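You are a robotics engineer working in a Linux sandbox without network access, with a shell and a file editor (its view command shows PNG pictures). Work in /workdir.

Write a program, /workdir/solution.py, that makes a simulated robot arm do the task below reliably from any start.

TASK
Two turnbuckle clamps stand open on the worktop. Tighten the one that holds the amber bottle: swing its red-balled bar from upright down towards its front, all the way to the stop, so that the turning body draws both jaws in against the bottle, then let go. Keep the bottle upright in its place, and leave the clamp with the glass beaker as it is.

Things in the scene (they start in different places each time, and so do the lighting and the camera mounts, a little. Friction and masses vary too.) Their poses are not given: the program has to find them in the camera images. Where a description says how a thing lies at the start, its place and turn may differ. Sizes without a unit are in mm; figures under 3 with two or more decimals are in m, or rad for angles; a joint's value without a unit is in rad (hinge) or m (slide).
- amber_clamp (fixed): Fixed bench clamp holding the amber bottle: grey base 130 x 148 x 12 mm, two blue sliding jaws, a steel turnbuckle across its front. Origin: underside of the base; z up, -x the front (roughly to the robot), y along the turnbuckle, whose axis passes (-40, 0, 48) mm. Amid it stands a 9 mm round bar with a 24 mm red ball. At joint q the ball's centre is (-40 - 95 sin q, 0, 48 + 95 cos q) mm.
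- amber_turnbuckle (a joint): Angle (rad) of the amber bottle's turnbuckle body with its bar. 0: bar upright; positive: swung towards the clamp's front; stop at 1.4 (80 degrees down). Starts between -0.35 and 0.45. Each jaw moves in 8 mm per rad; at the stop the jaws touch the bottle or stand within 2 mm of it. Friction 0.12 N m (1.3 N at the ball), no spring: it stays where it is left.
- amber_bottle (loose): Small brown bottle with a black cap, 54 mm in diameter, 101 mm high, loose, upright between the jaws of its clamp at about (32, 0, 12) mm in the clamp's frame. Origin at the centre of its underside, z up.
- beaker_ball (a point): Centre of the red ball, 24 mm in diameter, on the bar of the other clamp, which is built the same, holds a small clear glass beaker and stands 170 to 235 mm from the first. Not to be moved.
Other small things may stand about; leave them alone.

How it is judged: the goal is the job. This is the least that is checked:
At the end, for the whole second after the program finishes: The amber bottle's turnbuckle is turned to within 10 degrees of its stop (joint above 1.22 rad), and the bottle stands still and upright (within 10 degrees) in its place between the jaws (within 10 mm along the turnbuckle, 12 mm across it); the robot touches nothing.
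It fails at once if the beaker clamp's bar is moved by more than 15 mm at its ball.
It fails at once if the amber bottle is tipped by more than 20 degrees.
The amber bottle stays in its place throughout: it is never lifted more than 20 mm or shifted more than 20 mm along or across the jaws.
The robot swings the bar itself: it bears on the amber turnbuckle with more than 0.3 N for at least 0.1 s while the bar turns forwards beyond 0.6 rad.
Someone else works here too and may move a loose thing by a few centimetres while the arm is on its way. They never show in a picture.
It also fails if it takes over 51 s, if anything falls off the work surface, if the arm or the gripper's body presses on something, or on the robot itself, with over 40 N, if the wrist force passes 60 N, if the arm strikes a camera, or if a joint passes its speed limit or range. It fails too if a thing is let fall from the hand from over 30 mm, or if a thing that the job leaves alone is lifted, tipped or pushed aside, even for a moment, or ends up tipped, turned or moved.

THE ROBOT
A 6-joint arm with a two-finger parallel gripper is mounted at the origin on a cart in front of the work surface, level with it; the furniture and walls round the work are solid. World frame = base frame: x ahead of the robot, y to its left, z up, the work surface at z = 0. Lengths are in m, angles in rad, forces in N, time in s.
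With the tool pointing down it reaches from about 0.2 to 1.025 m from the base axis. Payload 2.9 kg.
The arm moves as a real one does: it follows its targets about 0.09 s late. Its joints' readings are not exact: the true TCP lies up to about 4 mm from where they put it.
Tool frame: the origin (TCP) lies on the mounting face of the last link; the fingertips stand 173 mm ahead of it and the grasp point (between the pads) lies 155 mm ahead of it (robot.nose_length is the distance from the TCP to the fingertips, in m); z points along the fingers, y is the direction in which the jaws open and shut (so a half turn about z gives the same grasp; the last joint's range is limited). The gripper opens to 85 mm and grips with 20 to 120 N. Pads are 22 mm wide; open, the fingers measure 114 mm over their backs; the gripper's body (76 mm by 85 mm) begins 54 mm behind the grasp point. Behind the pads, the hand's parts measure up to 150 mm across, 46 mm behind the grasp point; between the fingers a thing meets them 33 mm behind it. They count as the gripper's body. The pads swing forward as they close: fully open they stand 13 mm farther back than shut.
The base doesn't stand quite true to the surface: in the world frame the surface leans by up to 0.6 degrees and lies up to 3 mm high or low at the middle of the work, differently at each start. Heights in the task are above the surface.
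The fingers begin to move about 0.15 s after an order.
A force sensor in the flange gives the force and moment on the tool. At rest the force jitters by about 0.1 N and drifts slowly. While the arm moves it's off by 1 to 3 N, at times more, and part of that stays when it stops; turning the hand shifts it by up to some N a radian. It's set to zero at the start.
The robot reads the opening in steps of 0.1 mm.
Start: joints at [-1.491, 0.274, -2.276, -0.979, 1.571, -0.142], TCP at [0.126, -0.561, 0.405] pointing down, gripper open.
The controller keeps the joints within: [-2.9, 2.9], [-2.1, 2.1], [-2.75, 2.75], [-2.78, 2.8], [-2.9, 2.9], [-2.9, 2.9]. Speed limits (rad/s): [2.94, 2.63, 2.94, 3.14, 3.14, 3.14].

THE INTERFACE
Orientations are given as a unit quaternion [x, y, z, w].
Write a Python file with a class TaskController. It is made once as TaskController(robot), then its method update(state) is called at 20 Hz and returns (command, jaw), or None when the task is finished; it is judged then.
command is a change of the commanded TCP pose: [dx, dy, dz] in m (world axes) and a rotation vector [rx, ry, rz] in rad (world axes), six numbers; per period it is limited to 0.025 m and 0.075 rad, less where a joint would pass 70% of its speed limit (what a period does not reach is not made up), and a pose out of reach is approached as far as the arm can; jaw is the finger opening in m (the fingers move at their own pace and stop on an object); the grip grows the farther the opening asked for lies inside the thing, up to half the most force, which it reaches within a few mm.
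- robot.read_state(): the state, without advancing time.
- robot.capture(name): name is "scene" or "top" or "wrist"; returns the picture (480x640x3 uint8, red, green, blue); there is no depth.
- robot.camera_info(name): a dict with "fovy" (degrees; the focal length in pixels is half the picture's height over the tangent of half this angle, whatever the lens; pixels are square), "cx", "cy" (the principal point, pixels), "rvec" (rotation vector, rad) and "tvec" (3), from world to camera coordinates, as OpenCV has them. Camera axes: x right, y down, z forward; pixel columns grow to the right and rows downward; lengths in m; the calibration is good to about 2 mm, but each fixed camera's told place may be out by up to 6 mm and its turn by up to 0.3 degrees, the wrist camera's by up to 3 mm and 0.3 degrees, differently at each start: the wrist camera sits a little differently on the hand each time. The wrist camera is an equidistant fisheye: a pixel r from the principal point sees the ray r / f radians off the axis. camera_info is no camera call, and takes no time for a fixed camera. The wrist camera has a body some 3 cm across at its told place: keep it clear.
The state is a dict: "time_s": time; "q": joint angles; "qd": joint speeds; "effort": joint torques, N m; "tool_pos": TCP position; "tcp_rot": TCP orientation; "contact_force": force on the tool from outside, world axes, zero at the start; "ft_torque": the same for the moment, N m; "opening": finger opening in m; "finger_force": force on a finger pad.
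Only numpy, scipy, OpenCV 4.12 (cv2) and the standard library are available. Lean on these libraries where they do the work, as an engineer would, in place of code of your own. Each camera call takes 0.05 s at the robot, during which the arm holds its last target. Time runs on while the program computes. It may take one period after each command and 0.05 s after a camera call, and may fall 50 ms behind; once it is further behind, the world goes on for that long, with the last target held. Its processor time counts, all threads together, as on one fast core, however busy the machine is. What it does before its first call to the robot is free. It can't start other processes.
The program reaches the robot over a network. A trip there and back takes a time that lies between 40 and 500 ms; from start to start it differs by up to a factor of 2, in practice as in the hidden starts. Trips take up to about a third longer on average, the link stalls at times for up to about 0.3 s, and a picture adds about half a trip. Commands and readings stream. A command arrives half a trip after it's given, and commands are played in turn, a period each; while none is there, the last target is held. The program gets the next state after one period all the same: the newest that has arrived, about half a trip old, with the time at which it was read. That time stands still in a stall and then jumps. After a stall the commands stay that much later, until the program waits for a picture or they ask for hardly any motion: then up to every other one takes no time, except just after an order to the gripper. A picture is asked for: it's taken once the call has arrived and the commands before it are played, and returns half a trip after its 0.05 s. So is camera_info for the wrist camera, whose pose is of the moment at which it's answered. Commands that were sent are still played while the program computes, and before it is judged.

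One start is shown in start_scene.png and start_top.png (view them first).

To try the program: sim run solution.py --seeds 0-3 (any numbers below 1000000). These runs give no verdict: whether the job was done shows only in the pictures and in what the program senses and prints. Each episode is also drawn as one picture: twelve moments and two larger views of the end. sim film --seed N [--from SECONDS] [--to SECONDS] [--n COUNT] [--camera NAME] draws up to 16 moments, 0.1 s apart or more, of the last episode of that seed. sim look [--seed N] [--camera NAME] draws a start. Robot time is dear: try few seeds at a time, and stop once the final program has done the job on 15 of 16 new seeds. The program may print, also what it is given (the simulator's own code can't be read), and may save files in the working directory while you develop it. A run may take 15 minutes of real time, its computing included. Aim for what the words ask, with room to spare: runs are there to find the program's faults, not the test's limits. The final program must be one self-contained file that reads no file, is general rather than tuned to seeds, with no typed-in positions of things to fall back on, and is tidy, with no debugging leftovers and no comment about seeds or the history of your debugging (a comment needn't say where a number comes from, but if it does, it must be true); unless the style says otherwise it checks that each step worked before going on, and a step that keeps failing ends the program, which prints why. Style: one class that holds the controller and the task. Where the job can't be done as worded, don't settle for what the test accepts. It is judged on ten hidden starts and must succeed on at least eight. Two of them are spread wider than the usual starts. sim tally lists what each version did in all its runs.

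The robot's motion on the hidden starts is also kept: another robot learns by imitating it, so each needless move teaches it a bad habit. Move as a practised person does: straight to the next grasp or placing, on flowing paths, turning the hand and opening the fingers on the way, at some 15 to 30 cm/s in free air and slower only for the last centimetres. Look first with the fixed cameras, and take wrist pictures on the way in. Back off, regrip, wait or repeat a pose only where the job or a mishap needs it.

View /workdir/start_scene.png

View /workdir/start_top.png

```bash
cd /workdir; ls -la; sim --help; sim run --help; sim look --help; sim film --help; nproc; python3 -c "import cv2,scipy;print(cv2.__version__,scipy.__version__)"
```

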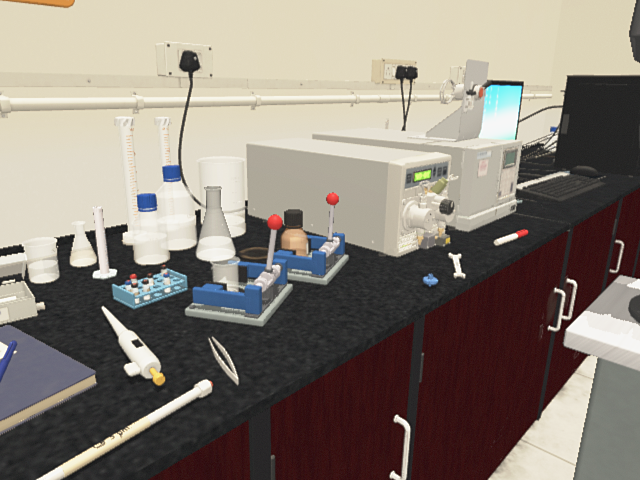

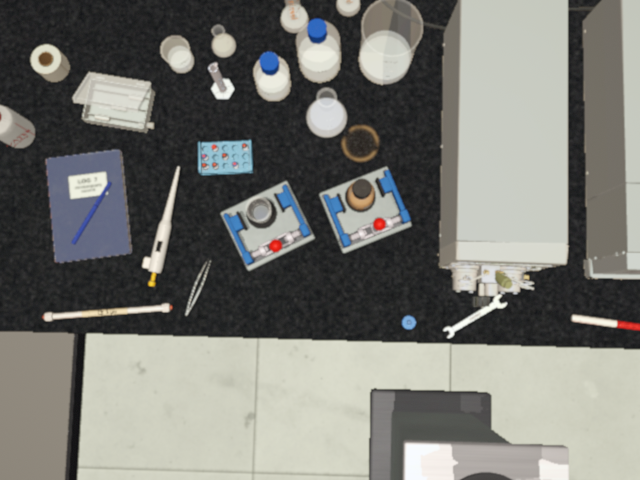

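```text
total 788
drwxr-xr-x  3 agent agent   4096 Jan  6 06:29 .
drwxr-xr-x 23 root  root    4096 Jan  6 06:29 ..
drwxr-xr-x  2 agent agent   4096 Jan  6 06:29 pics
-rw-r--r--  1 agent agent 431547 Jan  1  1970 start_scene.png
-rw-r--r--  1 agent agent 357861 Jan  1  1970 start_top.png
usage: sim [-h] {run,look,film,tally} ...

positional arguments:
  {run,look,film,tally}

options:
  -h, --help            show this help message and exit
usage: sim run [-h] [--seeds SEEDS] [--film] program

positional arguments:
  program

options:
  -h, --help     show this help message and exit
  --seeds SEEDS
  --film
usage: sim look [-h] [--seed SEED] [--camera CAMERA]

options:
  -h, --help       show this help message and exit
  --seed SEED
  --camera CAMERA
usage: sim film [-h] [--seed SEED] [--from START] [--to STOP] [--n N]
                [--camera CAMERA]

options:
  -h, --help       show this help message and exit
  --seed SEED
  --from START
  --to STOP
  --n N
  --camera CAMERA
4
4.12.0 1.16.1
```

```bash
cd /workdir; mkdir -p data; cat > probe.py <<'E'
import numpy as np, cv2, pickle, glob, time
class TaskController:
    def __init__(s, robot):
        s.r=robot
    def update(s, st):
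        d={'st':st}
        for n in ('top','scene','wrist'):
            t=s.r.read_state()['time_s']
            d[n]=s.r.capture(n); d[n+'_i']=s.r.camera_info(n)
            print(n,t,s.r.read_state()['time_s'],d[n+'_i'])
        print(st, s.r.nose_length, [a for a in dir(s.r) if a[0]!='_'])
        k=len(glob.glob('data/p*.pkl'))
        pickle.dump(d,open(f'data/p{k:02d}.pkl','wb'))
        return None
E
time sim run probe.py --seeds 0-5; ls data pics
```

```text
seed 0: ran (2.33 s)
  peaks (forces smoothed over 0.04 s; joint_speed as a share of its limit): {'wrist_N': 0.02, 'joint_speed': 0.0}
  printed:
    top 0.0 0.2167 {'fovy': 36.73686541152046, 'cx': 324.2381411189242, 'cy': 236.2838995580626, 'rvec': array([ 2.1848146 , -2.17928024,  0.07574993]), 'tvec': array([0.34181287, 0.53848864, 1.3848678 ])}
    scene 0.2167 0.5083 {'fovy': 51.48458109704984, 'cx': 311.42622702168114, 'cy': 235.72251377220135, 'rvec': array([ 0.74538436, -2.07303524,  1.55222062]), 'tvec': array([0.58302667, 0.11087085, 0.77084756])}
    wrist 0.5083 0.95 {'fovy': 65.70646984690485, 'cx': 311.50489542982604, 'cy': 233.9803165704756, 'rvec': array([-0.33938704,  3.0486257 ,  0.49071502]), 'tvec': array([0.0202781 , 0.50560179, 0.5598378 ])}
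    {'time_s': 0.0, 'q': array([-1.49131071,  0.27428465, -2.27617208, -0.97846374,  1.57079993,
           -0.14233263]), 'qd': array([ 1.07292471e-03, -7.31952635e-04, -2.47726946e-03, -1.23628547e-03,
           -2.11445862e-03, -5.08196459e-05]), 'effort': array([-8.65572148e-02, -3.95328893e+01,  2.80582531e+01, -6.37040303e+00,
           -1.47828895e-03,  3.61518978e-03]), 'tool_pos': array([ 0.12644348, -0.5607428 ,  0.40420276]), 'tcp_rot': array([ 7.81026006e-01, -6.24498214e-01, -4.08267497e-04, -4.37401276e-04]), 'contact_force': array([0., 0., 0.]), 'ft_torque': array([-3.92222105e-05, -5.51869032e-04,  3.33831317e-04]), 'finger_force': 0.0, 'opening': 0.085377} 0.1734 ['MotionError', 'camera_info', 'capture', 'nose_length', 'read_state']
seed 1: ran (2.26 s)
  peaks (forces smoothed over 0.04 s; joint_speed as a share of its limit): {'wrist_N': 0.01, 'joint_speed': 0.0}
  printed:
    top 0.0 0.1917 {'fovy': 36.73686541152046, 'cx': 324.2381411189242, 'cy': 236.2838995580626, 'rvec': array([ 2.18293438, -2.22507675,  0.05236094]), 'tvec': array([0.3349184 , 0.49672996, 1.39830162])}
    scene 0.1917 0.4667 {'fovy': 51.48458109704984, 'cx': 311.42622702168114, 'cy': 235.72251377220135, 'rvec': array([ 0.81459965, -2.05626587,  1.54419557]), 'tvec': array([0.62928244, 0.12804695, 0.75584198])}
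    wrist 0.4667 0.8833 {'fovy': 65.70646984690485, 'cx': 311.50489542982604, 'cy': 233.9803165704756, 'rvec': array([-0.33937544,  3.04862766,  0.49071328]), 'tvec': array([0.02027856, 0.50560418, 0.55983586])}
    {'time_s': 0.0, 'q': array([-1.49130311,  0.27430056, -2.27619044, -0.97847914,  1.57080351,
           -0.14229221]), 'qd': array([-0.00048406,  0.0003365 , -0.00204384, -0.00075741,  0.00240827,
            0.00179216]), 'effort': array([ 3.44840264e-01, -3.98126777e+01,  2.01934502e+01, -8.58577013e+00,
            1.67799546e-02,  8.43753142e-03]), 'tool_pos': array([ 0.12644758, -0.56073741,  0.40418924]), 'tcp_rot': array([ 7.81015752e-01, -6.24511029e-01, -4.13432497e-04, -4.45491772e-04]), 'contact_force': array([0., 0., 0.]), 'ft_torque': array([0.00639648, 0.00426407, 0.00241026]), 'finger_force': 0.0, 'opening': 0.085377} 0.1734 ['MotionError', 'camera_info', 'capture', 'nose_length', 'read_state']
seed 2: ran (2.63 s)
  peaks (forces smoothed over 0.04 s; joint_speed as a share of its limit): {'wrist_N': 0.02, 'joint_speed': 0.0}
  printed:
    top 0.0 0.2583 {'fovy': 36.73686541152046, 'cx': 324.2381411189242, 'cy': 236.2838995580626, 'rvec': array([ 2.14648358, -2.21147215,  0.0672466 ]), 'tvec': array([0.34639263, 0.51126291, 1.40546613])}
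    scene 0.2583 0.625 {'fovy': 51.48458109704984, 'cx': 311.42622702168114, 'cy': 235.72251377220135, 'rvec': array([ 0.7974366 , -2.07114009,  1.54413489]), 'tvec': array([0.58823827, 0.12269204, 0.76657752])}
    wrist 0.625 1.225 {'fovy': 65.70646984690485, 'cx': 311.50489542982604, 'cy': 233.9803165704756, 'rvec': array([-0.33938988,  3.04862528,  0.49071518]), 'tvec': array([0.02028248, 0.5056052 , 0.55983287])}
    {'time_s': 0.0, 'q': array([-1.49127332,  0.27429866, -2.27618407, -0.97846508,  1.57078781,
           -0.14228004]), 'qd': array([-0.00076902, -0.00091213,  0.0015678 ,  0.0007089 ,  0.00131026,
           -0.00174617]), 'effort': array([-1.87817924e-01, -3.94927530e+01,  2.03312548e+01, -6.37171971e+00,
           -2.70430685e-03, -6.64832720e-03]), 'tool_pos': array([ 0.12646356, -0.56073507,  0.40418977]), 'tcp_rot': array([ 7.81021256e-01, -6.24504143e-01, -4.21146730e-04, -4.42217966e-04]), 'contact_force': array([0., 0., 0.]), 'ft_torque': array([-9.81931621e-05,  9.29268199e-04,  7.00755064e-04]), 'finger_force': 0.0, 'opening': 0.085377} 0.1734 ['MotionError', 'camera_info', 'capture', 'nose_length', 'read_state']
seed 3: ran (2.88 s)
  peaks (forces smoothed over 0.04 s; joint_speed as a share of its limit): {'wrist_N': 0.02, 'joint_speed': 0.0}
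  printed:
    top 0.0 0.3 {'fovy': 36.73686541152046, 'cx': 324.2381411189242, 'cy': 236.2838995580626, 'rvec': array([ 2.17080395, -2.19848568,  0.06653147]), 'tvec': array([0.33666471, 0.51178032, 1.40219412])}
    scene 0.3 0.75 {'fovy': 51.48458109704984, 'cx': 311.42622702168114, 'cy': 235.72251377220135, 'rvec': array([ 0.8194415 , -2.04224171,  1.5680304 ]), 'tvec': array([0.60656515, 0.14613578, 0.76162517])}
    wrist 0.75 1.45 {'fovy': 65.70646984690485, 'cx': 311.50489542982604, 'cy': 233.9803165704756, 'rvec': array([-0.33939669,  3.04862501,  0.49071324]), 'tvec': array([0.02027972, 0.50560454, 0.55983689])}
    {'time_s': 0.0, 'q': array([-1.491284  ,  0.27429759, -2.27619694, -0.97846706,  1.57082562,
           -0.14230031]), 'qd': array([-0.00112834,  0.00123903,  0.00051224,  0.00168721, -0.00062471,
           -0.00113988]), 'effort': array([-4.34307254e-01, -3.97357714e+01,  2.02286891e+01, -8.57961650e+00,
           -5.80577578e-03, -1.33356428e-03]), 'tool_pos': array([ 0.12645922, -0.56073168,  0.40418513]), 'tcp_rot': array([ 7.81024240e-01, -6.24500406e-01, -4.10720285e-04, -4.58747759e-04]), 'contact_force': array([0., 0., 0.]), 'ft_torque': array([-0.00503559,  0.00078871,  0.00383876]), 'finger_force': 0.0, 'opening': 0.085377} 0.1734 ['MotionError', 'camera_info', 'capture', 'nose_length', 'read_state']
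seed 4: ran (2.24 s)
  peaks (forces smoothed over 0.04 s; joint_speed as a share of its limit): {'wrist_N': 0.02, 'joint_speed': 0.0}
  printed:
    top 0.0 0.2 {'fovy': 36.73686541152046, 'cx': 324.2381411189242, 'cy': 236.2838995580626, 'rvec': array([ 2.15424024, -2.22560978,  0.08678629]), 'tvec': array([0.33826974, 0.5315286 , 1.38371823])}
    scene 0.2 0.4667 {'fovy': 51.48458109704984, 'cx': 311.42622702168114, 'cy': 235.72251377220135, 'rvec': array([ 0.8145406 , -2.08766129,  1.54630334]), 'tvec': array([0.6105722 , 0.13771357, 0.78468693])}
    wrist 0.4667 0.875 {'fovy': 65.70646984690485, 'cx': 311.50489542982604, 'cy': 233.9803165704756, 'rvec': array([-0.3393776 ,  3.04862742,  0.49071303]), 'tvec': array([0.02027795, 0.50560363, 0.55983563])}
    {'time_s': 0.0, 'q': array([-1.4912982 ,  0.2743018 , -2.27618426, -0.97845496,  1.57080677,
           -0.1423014 ]), 'qd': array([-0.0003033 ,  0.00054534, -0.00071312, -0.00293507, -0.00120415,
            0.00064143]), 'effort': array([ 2.70339133e-01, -3.98977911e+01,  2.01570689e+01, -6.36058964e+00,
           -2.93423737e-03, -5.08738655e-03]), 'tool_pos': array([ 0.12645059, -0.56073779,  0.40418547]), 'tcp_rot': array([ 7.81020150e-01, -6.24505520e-01, -4.18825444e-04, -4.53619805e-04]), 'contact_force': array([0., 0., 0.]), 'ft_torque': array([ 0.00089328, -0.00167072,  0.00781815]), 'finger_force': 0.0, 'opening': 0.085377} 0.1734 ['MotionError', 'camera_info', 'capture', 'nose_length', 'read_state']
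seed 5: ran (2.53 s)
  peaks (forces smoothed over 0.04 s; joint_speed as a share of its limit): {'wrist_N': 0.02, 'joint_speed': 0.0}
  printed:
    top 0.0 0.2417 {'fovy': 36.73686541152046, 'cx': 324.2381411189242, 'cy': 236.2838995580626, 'rvec': array([ 2.15516771, -2.19896192,  0.0828162 ]), 'tvec': array([0.3377448 , 0.52015374, 1.40072237])}
    scene 0.2417 0.5917 {'fovy': 51.48458109704984, 'cx': 311.42622702168114, 'cy': 235.72251377220135, 'rvec': array([ 0.78305895, -2.01792279,  1.56522648]), 'tvec': array([0.63156943, 0.14183086, 0.75914674])}
    wrist 0.5917 1.1333 {'fovy': 65.70646984690485, 'cx': 311.50489542982604, 'cy': 233.9803165704756, 'rvec': array([-0.33938858,  3.04862522,  0.49071585]), 'tvec': array([0.02028183, 0.50560438, 0.55983438])}
    {'time_s': 0.0, 'q': array([-1.49128798,  0.27428205, -2.27619335, -0.97848995,  1.57081025,
           -0.14232083]), 'qd': array([ 0.00061461,  0.00247592, -0.00136562, -0.00137249,  0.0009638 ,
           -0.00062796]), 'effort': array([-1.40052335e-01, -3.94276947e+01,  2.81354107e+01, -8.58998213e+00,
           -1.15755261e-02,  4.28421310e-03]), 'tool_pos': array([ 0.12645627, -0.56073348,  0.40420107]), 'tcp_rot': array([ 7.81029418e-01, -6.24493951e-01, -4.01937090e-04, -4.38178122e-04]), 'contact_force': array([0., 0., 0.]), 'ft_torque': array([-0.00752412, -0.00264632, -0.00064191]), 'finger_force': 0.0, 'opening': 0.085377} 0.1734 ['MotionError', 'camera_info', 'capture', 'nose_length', 'read_state']
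6 run
data:
p00.pkl
p01.pkl
p02.pkl
p03.pkl
p04.pkl
p05.pkl

pics:

real	0m12.591s
user	0m0.021s
sys	0m0.007s
```

```bash
cd /workdir; cat > mont.py <<'E'
import pickle,glob,cv2,numpy as np,sys
fs=sorted(glob.glob('data/p*.pkl'))
D=[pickle.load(open(f,'rb')) for f in fs]
for n in('top','scene'):
    ims=[d[n][:,:,::-1] for d in D[:6]]
    cv2.imwrite(f'm_{n}.png',np.vstack([np.hstack(ims[:3]),np.hstack(ims[3:6])]))
cv2.imwrite('m_w.png',D[0]['wrist'][:,:,::-1])
from scipy.spatial.transform import Rotation as R
for n in('top','scene','wrist'):
    i=D[0][n+'_i'];Rm=R.from_rotvec(i['rvec']).as_matrix();c=-Rm.T@i['tvec'];print(n,c,Rm)
st=D[0]['st'];Rt=R.from_quat(st['tcp_rot']).as_matrix()
print(Rt, Rt.T@(c-st['tool_pos']),Rt.T@Rm.T)
E
python3 mont.py
```

View /workdir/m_top.png

View /workdir/m_scene.png

View /workdir/m_w.png

```text
top [0.4345156  0.33737512 1.42198421] [[ 0.00268114 -0.99998863 -0.00394279]
 [-0.99730141 -0.00238462 -0.07337712]
 [ 0.07336689  0.00412888 -0.99729647]]
scene [-0.03145095  0.91367827  0.33259774] [[-0.75637998 -0.65347541 -0.02931245]
 [-0.15583651  0.22353528 -0.96215745]
 [ 0.6352986  -0.72318868 -0.27091294]]
wrist [ 0.16397716 -0.63522703  0.37290863] [[-9.75518346e-01 -2.19918065e-01 -3.55935658e-05]
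 [-2.08821319e-01  9.26244320e-01  3.13791517e-01]
 [-6.89754549e-02  3.06116814e-01 -9.49491908e-01]]
[[ 2.20003627e-01 -9.75499050e-01 -9.14224329e-05]
 [-9.75498335e-01 -2.20003578e-01  1.19316819e-03]
 [-1.18404770e-03 -1.73318898e-04 -9.99999284e-01]] [ 0.08095384 -0.02022184  0.0312018 ] [[-8.78261256e-05 -9.49862784e-01 -3.12667049e-01]
 [ 9.99999987e-01 -1.26452457e-04  1.03261148e-04]
 [-1.37621439e-04 -3.12667036e-01  9.49862783e-01]]
```

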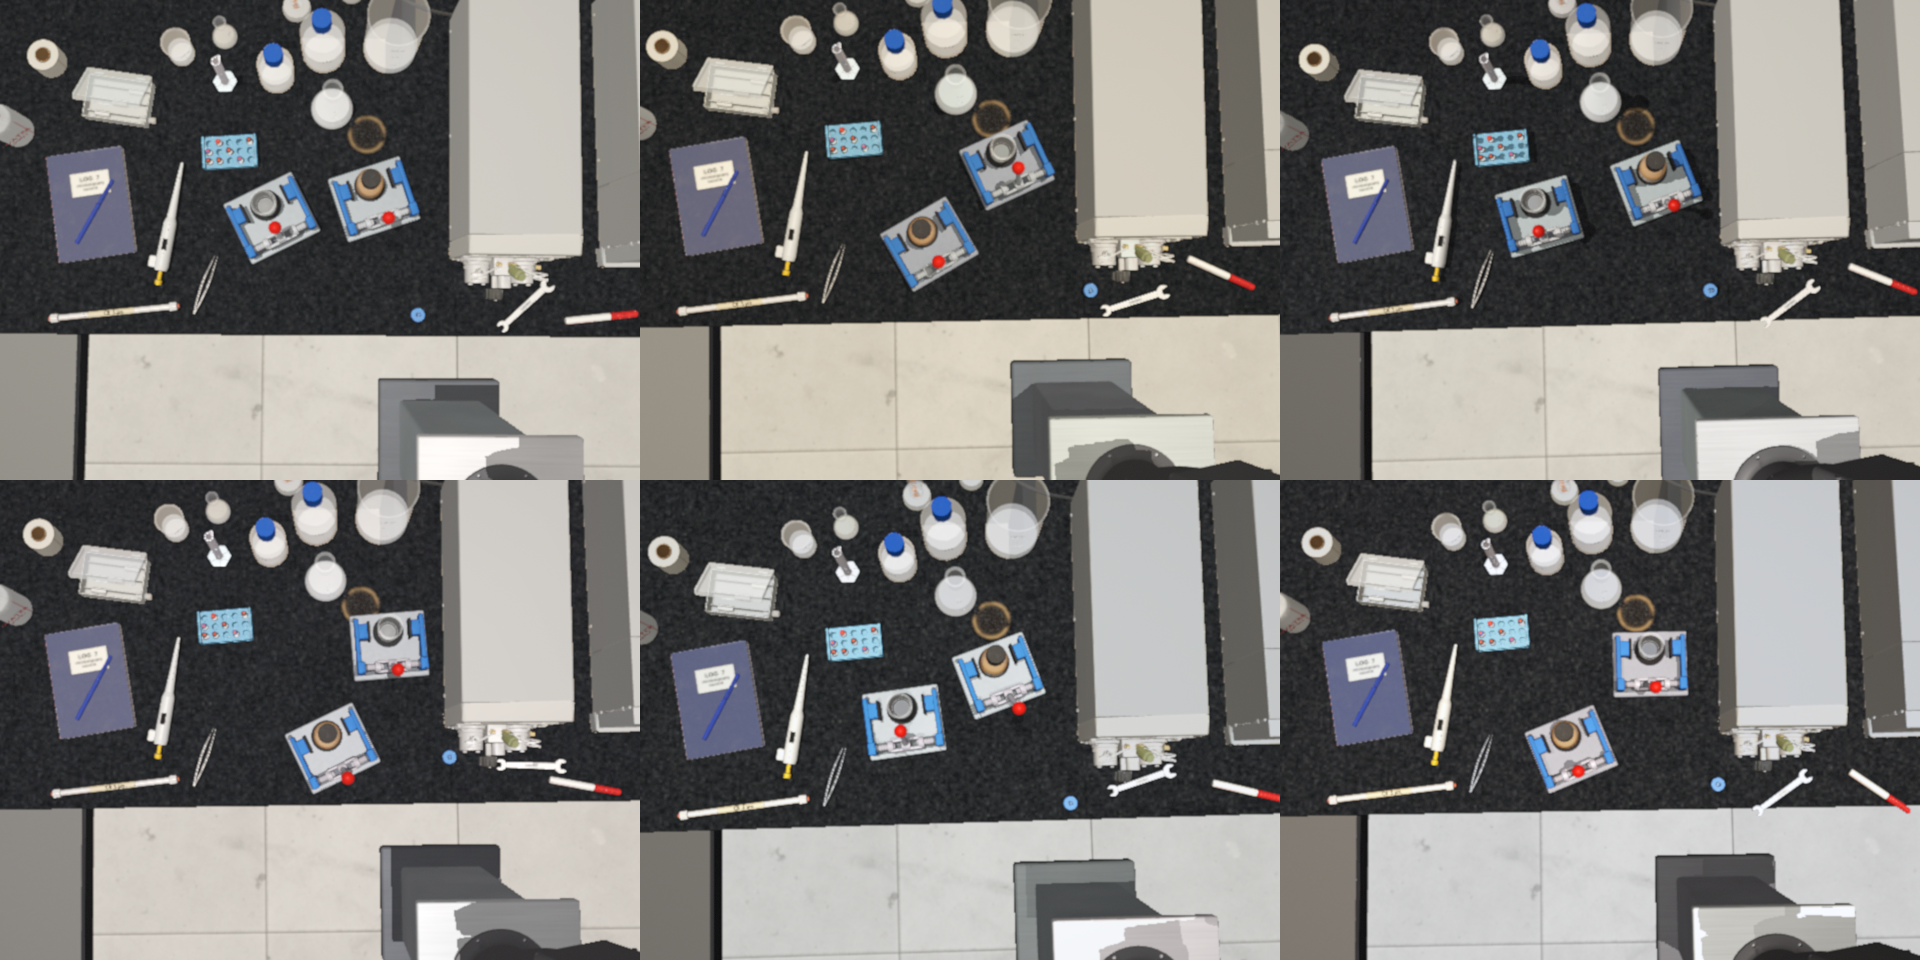

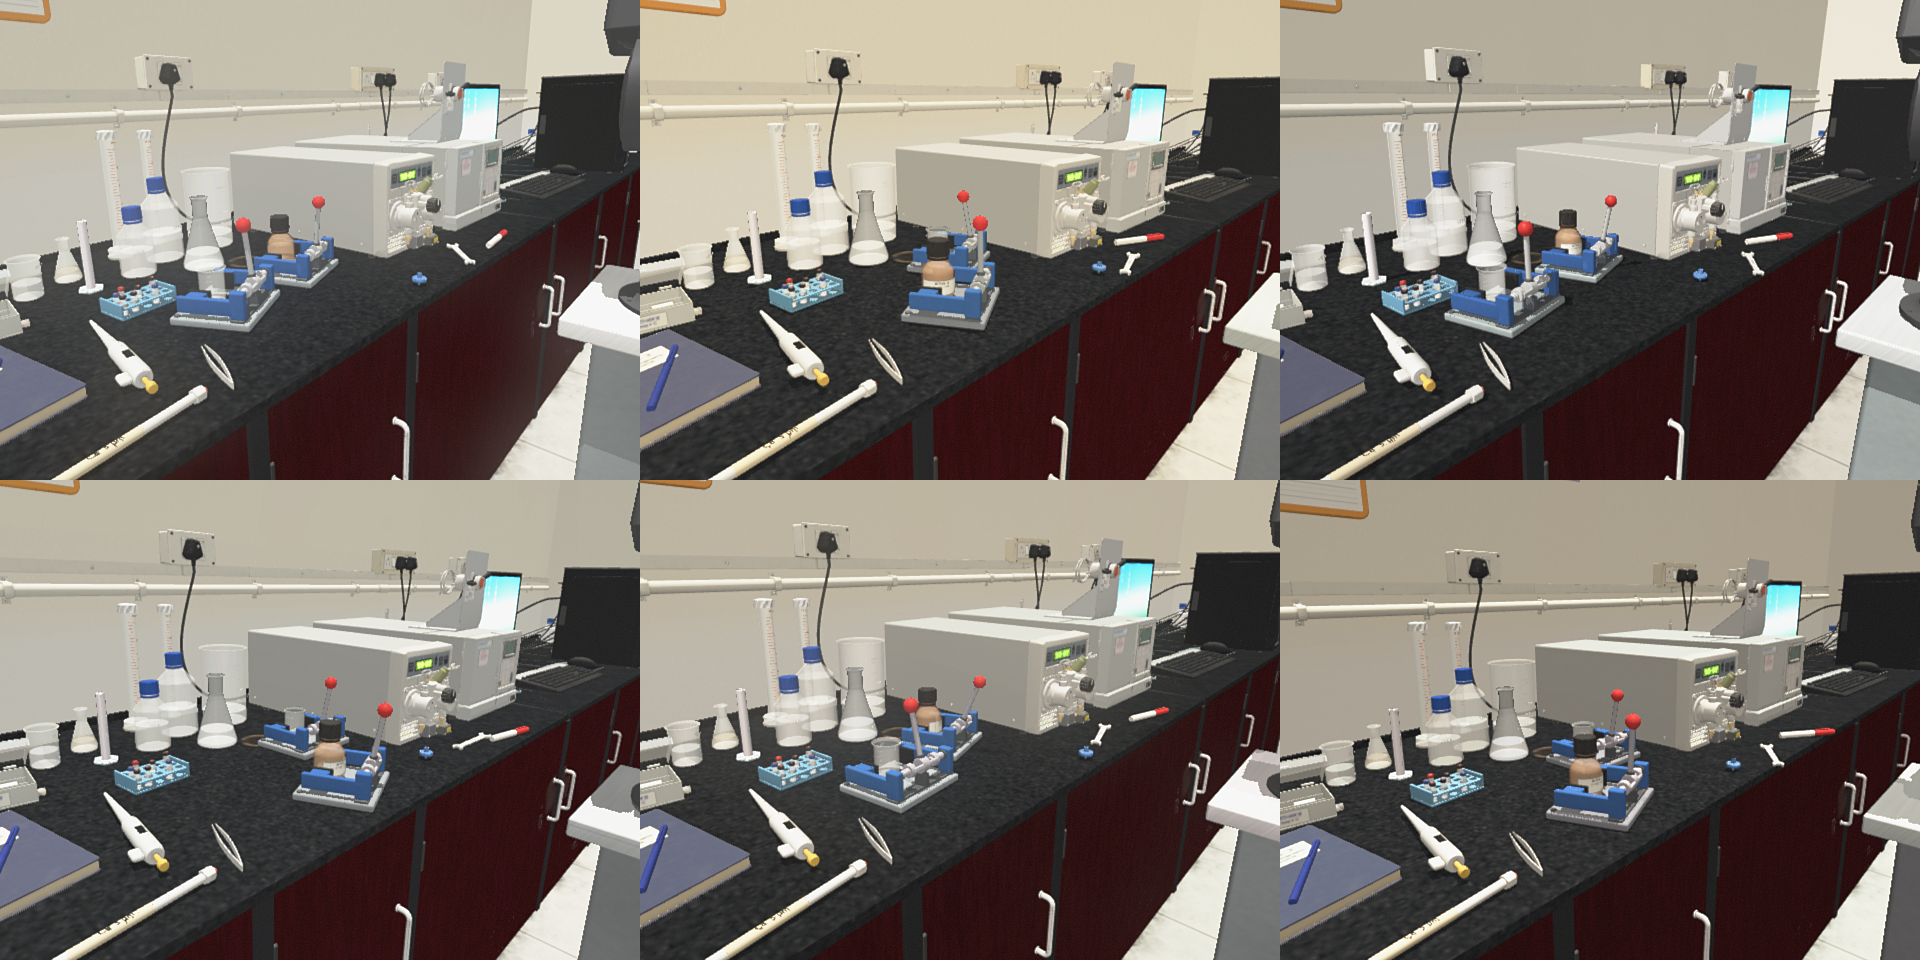

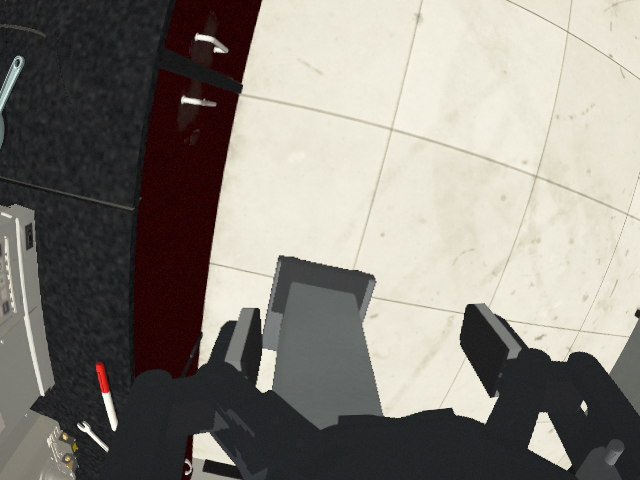

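```bash
cd /workdir; cat > z.py <<'E'
import pickle,glob,cv2,numpy as np
D=[pickle.load(open(f,'rb')) for f in sorted(glob.glob('data/p*.pkl'))]
a=cv2.resize(D[2]['top'][130:270,200:440,::-1],None,fx=6,fy=6,interpolation=cv2.INTER_CUBIC)
b=cv2.resize(D[2]['scene'][180:345,140:380,::-1],None,fx=6,fy=6,interpolation=cv2.INTER_CUBIC)
cv2.imwrite('z.png',np.vstack([a,b]))
from scipy.spatial.transform import Rotation as R
def bp(d,uv,z):
    i=d['top_i'];Rm=R.from_rotvec(i['rvec']).as_matrix();c=-Rm.T@i['tvec'];f=240/np.tan(np.radians(i['fovy']/2))
    r=Rm.T@[(uv[0]-i['cx'])/f,(uv[1]-i['cy'])/f,1];return c+r*(z-c[2])/r[2]
for uv,z in [((450,235),0.18),((450,0),.18),((580,235),.18),((375,200),0),((270,218),0),((330,333),0),((500,290),.08)]:print(uv,bp(D[0],uv,z))
E
python3 z.py
```

View /workdir/z.png

```text
(450, 235) [0.5286178  0.12595947 0.18      ]
(450, 0) [0.9443868  0.12176973 0.18      ]
(580, 235) [ 0.52915074 -0.09758939  0.18      ]
(375, 200) [0.61138065 0.24297514 0.        ]
(270, 218) [0.57511228 0.45058536 0.        ]
(330, 333) [0.34971871 0.33149919 0.        ]
(500, 290) [0.43438498 0.01753849 0.08      ]
```

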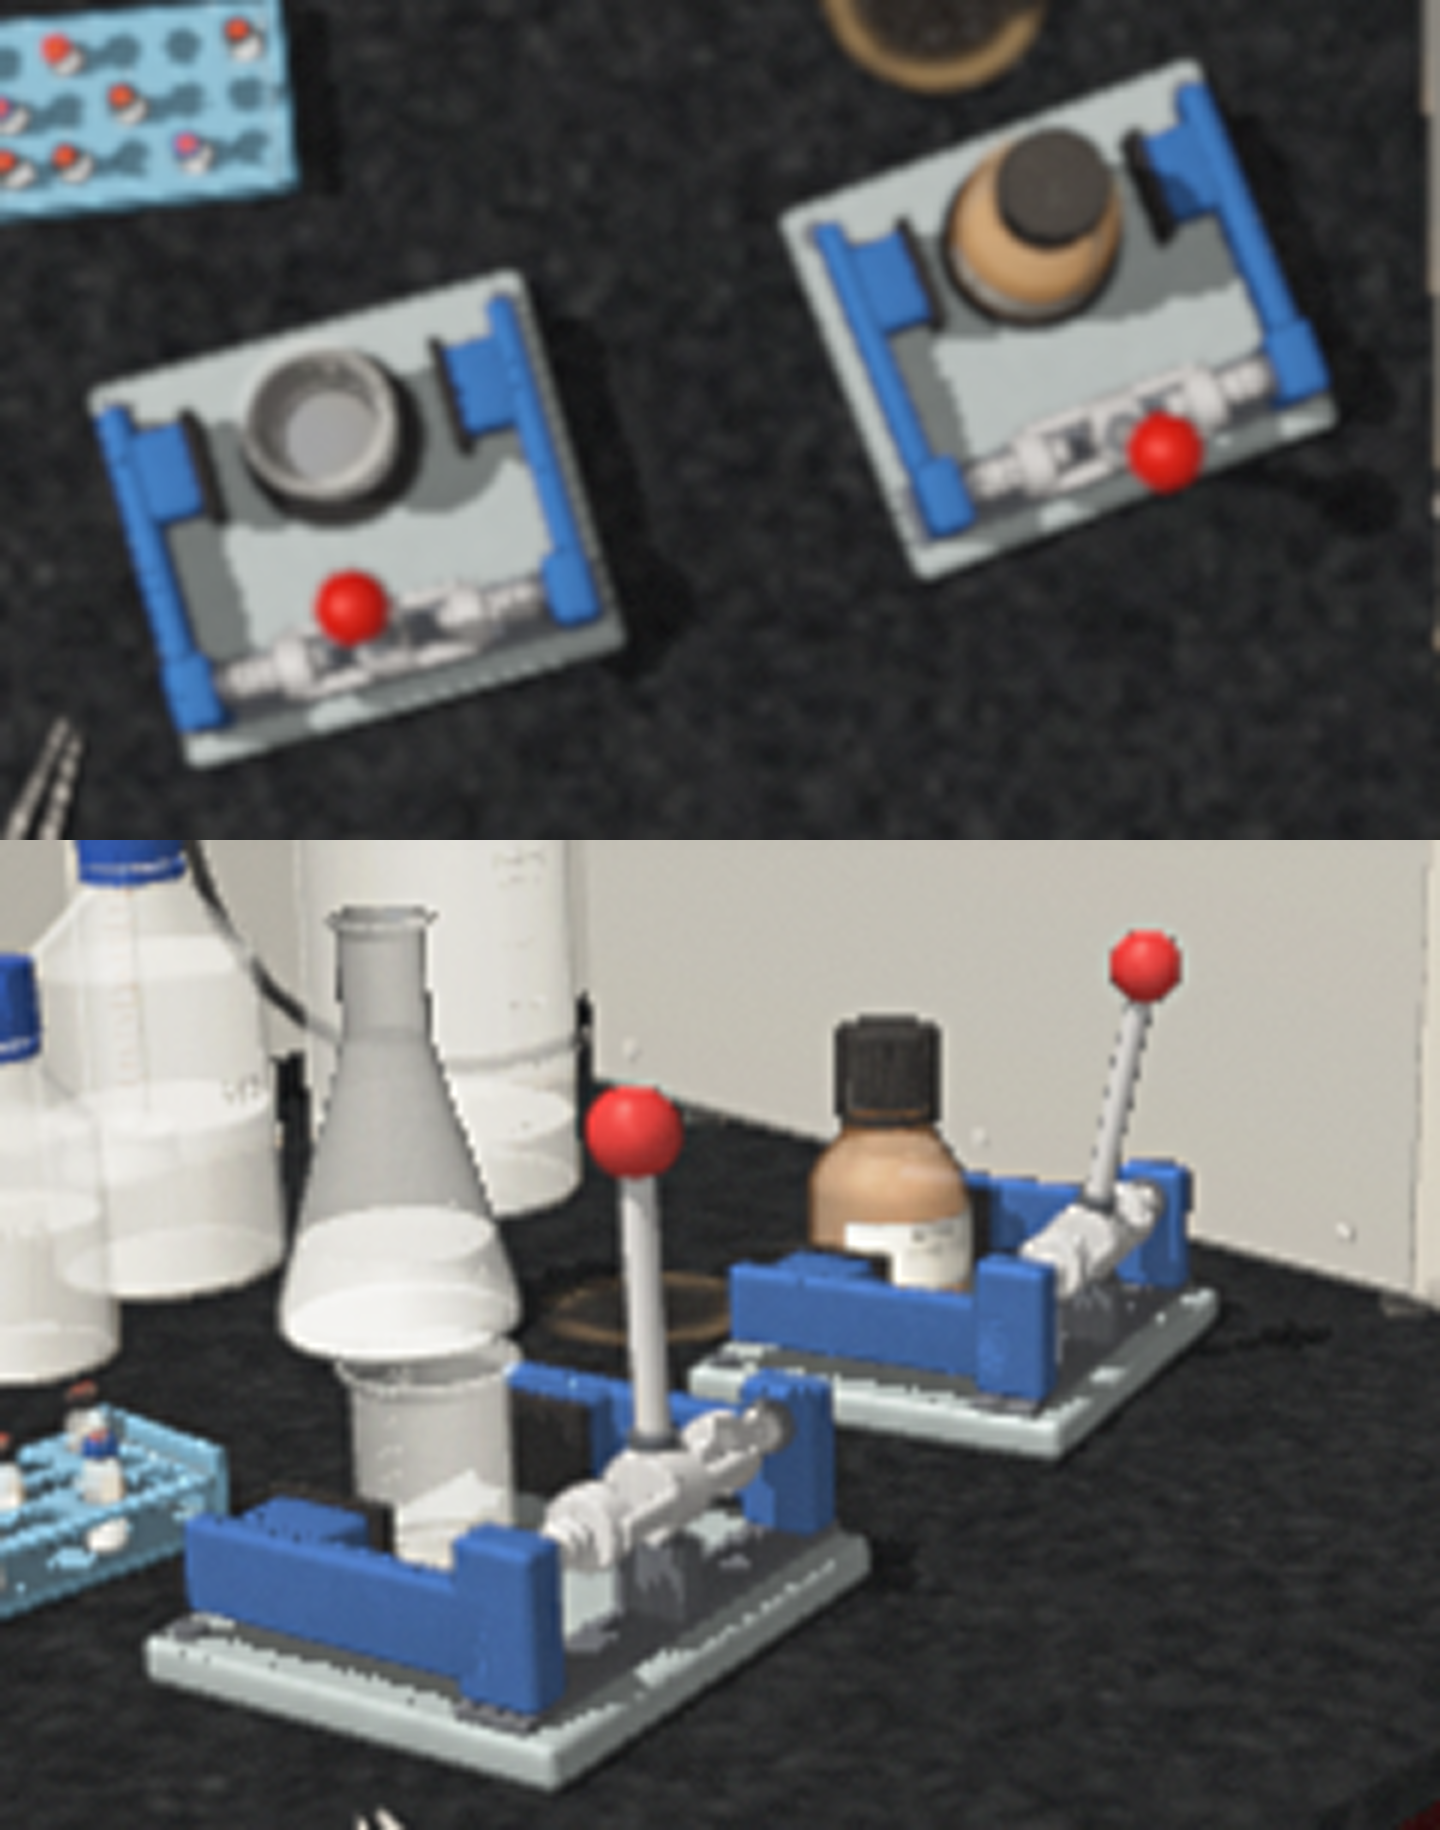

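```bash
cd /workdir; time sim look --seed 10 --camera top; ls -la pics . ; cat > z.py <<'E'
import pickle,glob,cv2,numpy as np
D=[pickle.load(open(f,'rb')) for f in sorted(glob.glob('data/p*.pkl'))]
ims=[cv2.resize(d['wrist'][270:480,160:640,::-1],None,fx=2,fy=2) for d in D[:6]]
cv2.imwrite('z.png',np.vstack([np.hstack(ims[i:i+2]) for i in (0,2,4)]))
E
python3 z.py
```

View /workdir/z.png

```text
picture: /workdir/pics/look_1.png
.:
total 8596
drwxr-xr-x  4 agent agent    4096 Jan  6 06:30 .
drwxr-xr-x 23 root  root     4096 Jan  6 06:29 ..
drwxr-xr-x  2 agent agent    4096 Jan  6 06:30 data
-rw-r--r--  1 agent agent 2735744 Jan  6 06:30 m_scene.png
-rw-r--r--  1 agent agent 2470851 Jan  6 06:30 m_top.png
-rw-r--r--  1 agent agent  443362 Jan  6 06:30 m_w.png
-rw-r--r--  1 agent agent     586 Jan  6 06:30 mont.py
drwxr-xr-x  2 agent agent    4096 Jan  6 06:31 pics
-rw-r--r--  1 agent agent     546 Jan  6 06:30 probe.py
-rw-r--r--  1 agent agent  431547 Jan  1  1970 start_scene.png
-rw-r--r--  1 agent agent  357861 Jan  1  1970 start_top.png
-rw-r--r--  1 agent agent 2320702 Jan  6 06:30 z.png
-rw-r--r--  1 agent agent     731 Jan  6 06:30 z.py

pics:
total 344
drwxr-xr-x 2 agent agent   4096 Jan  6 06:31 .
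drwxr-xr-x 4 agent agent   4096 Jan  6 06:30 ..
-rw-r--r-- 1 agent agent 343660 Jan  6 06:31 look_1.png

real	0m2.491s
user	0m0.025s
sys	0m0.004s
```

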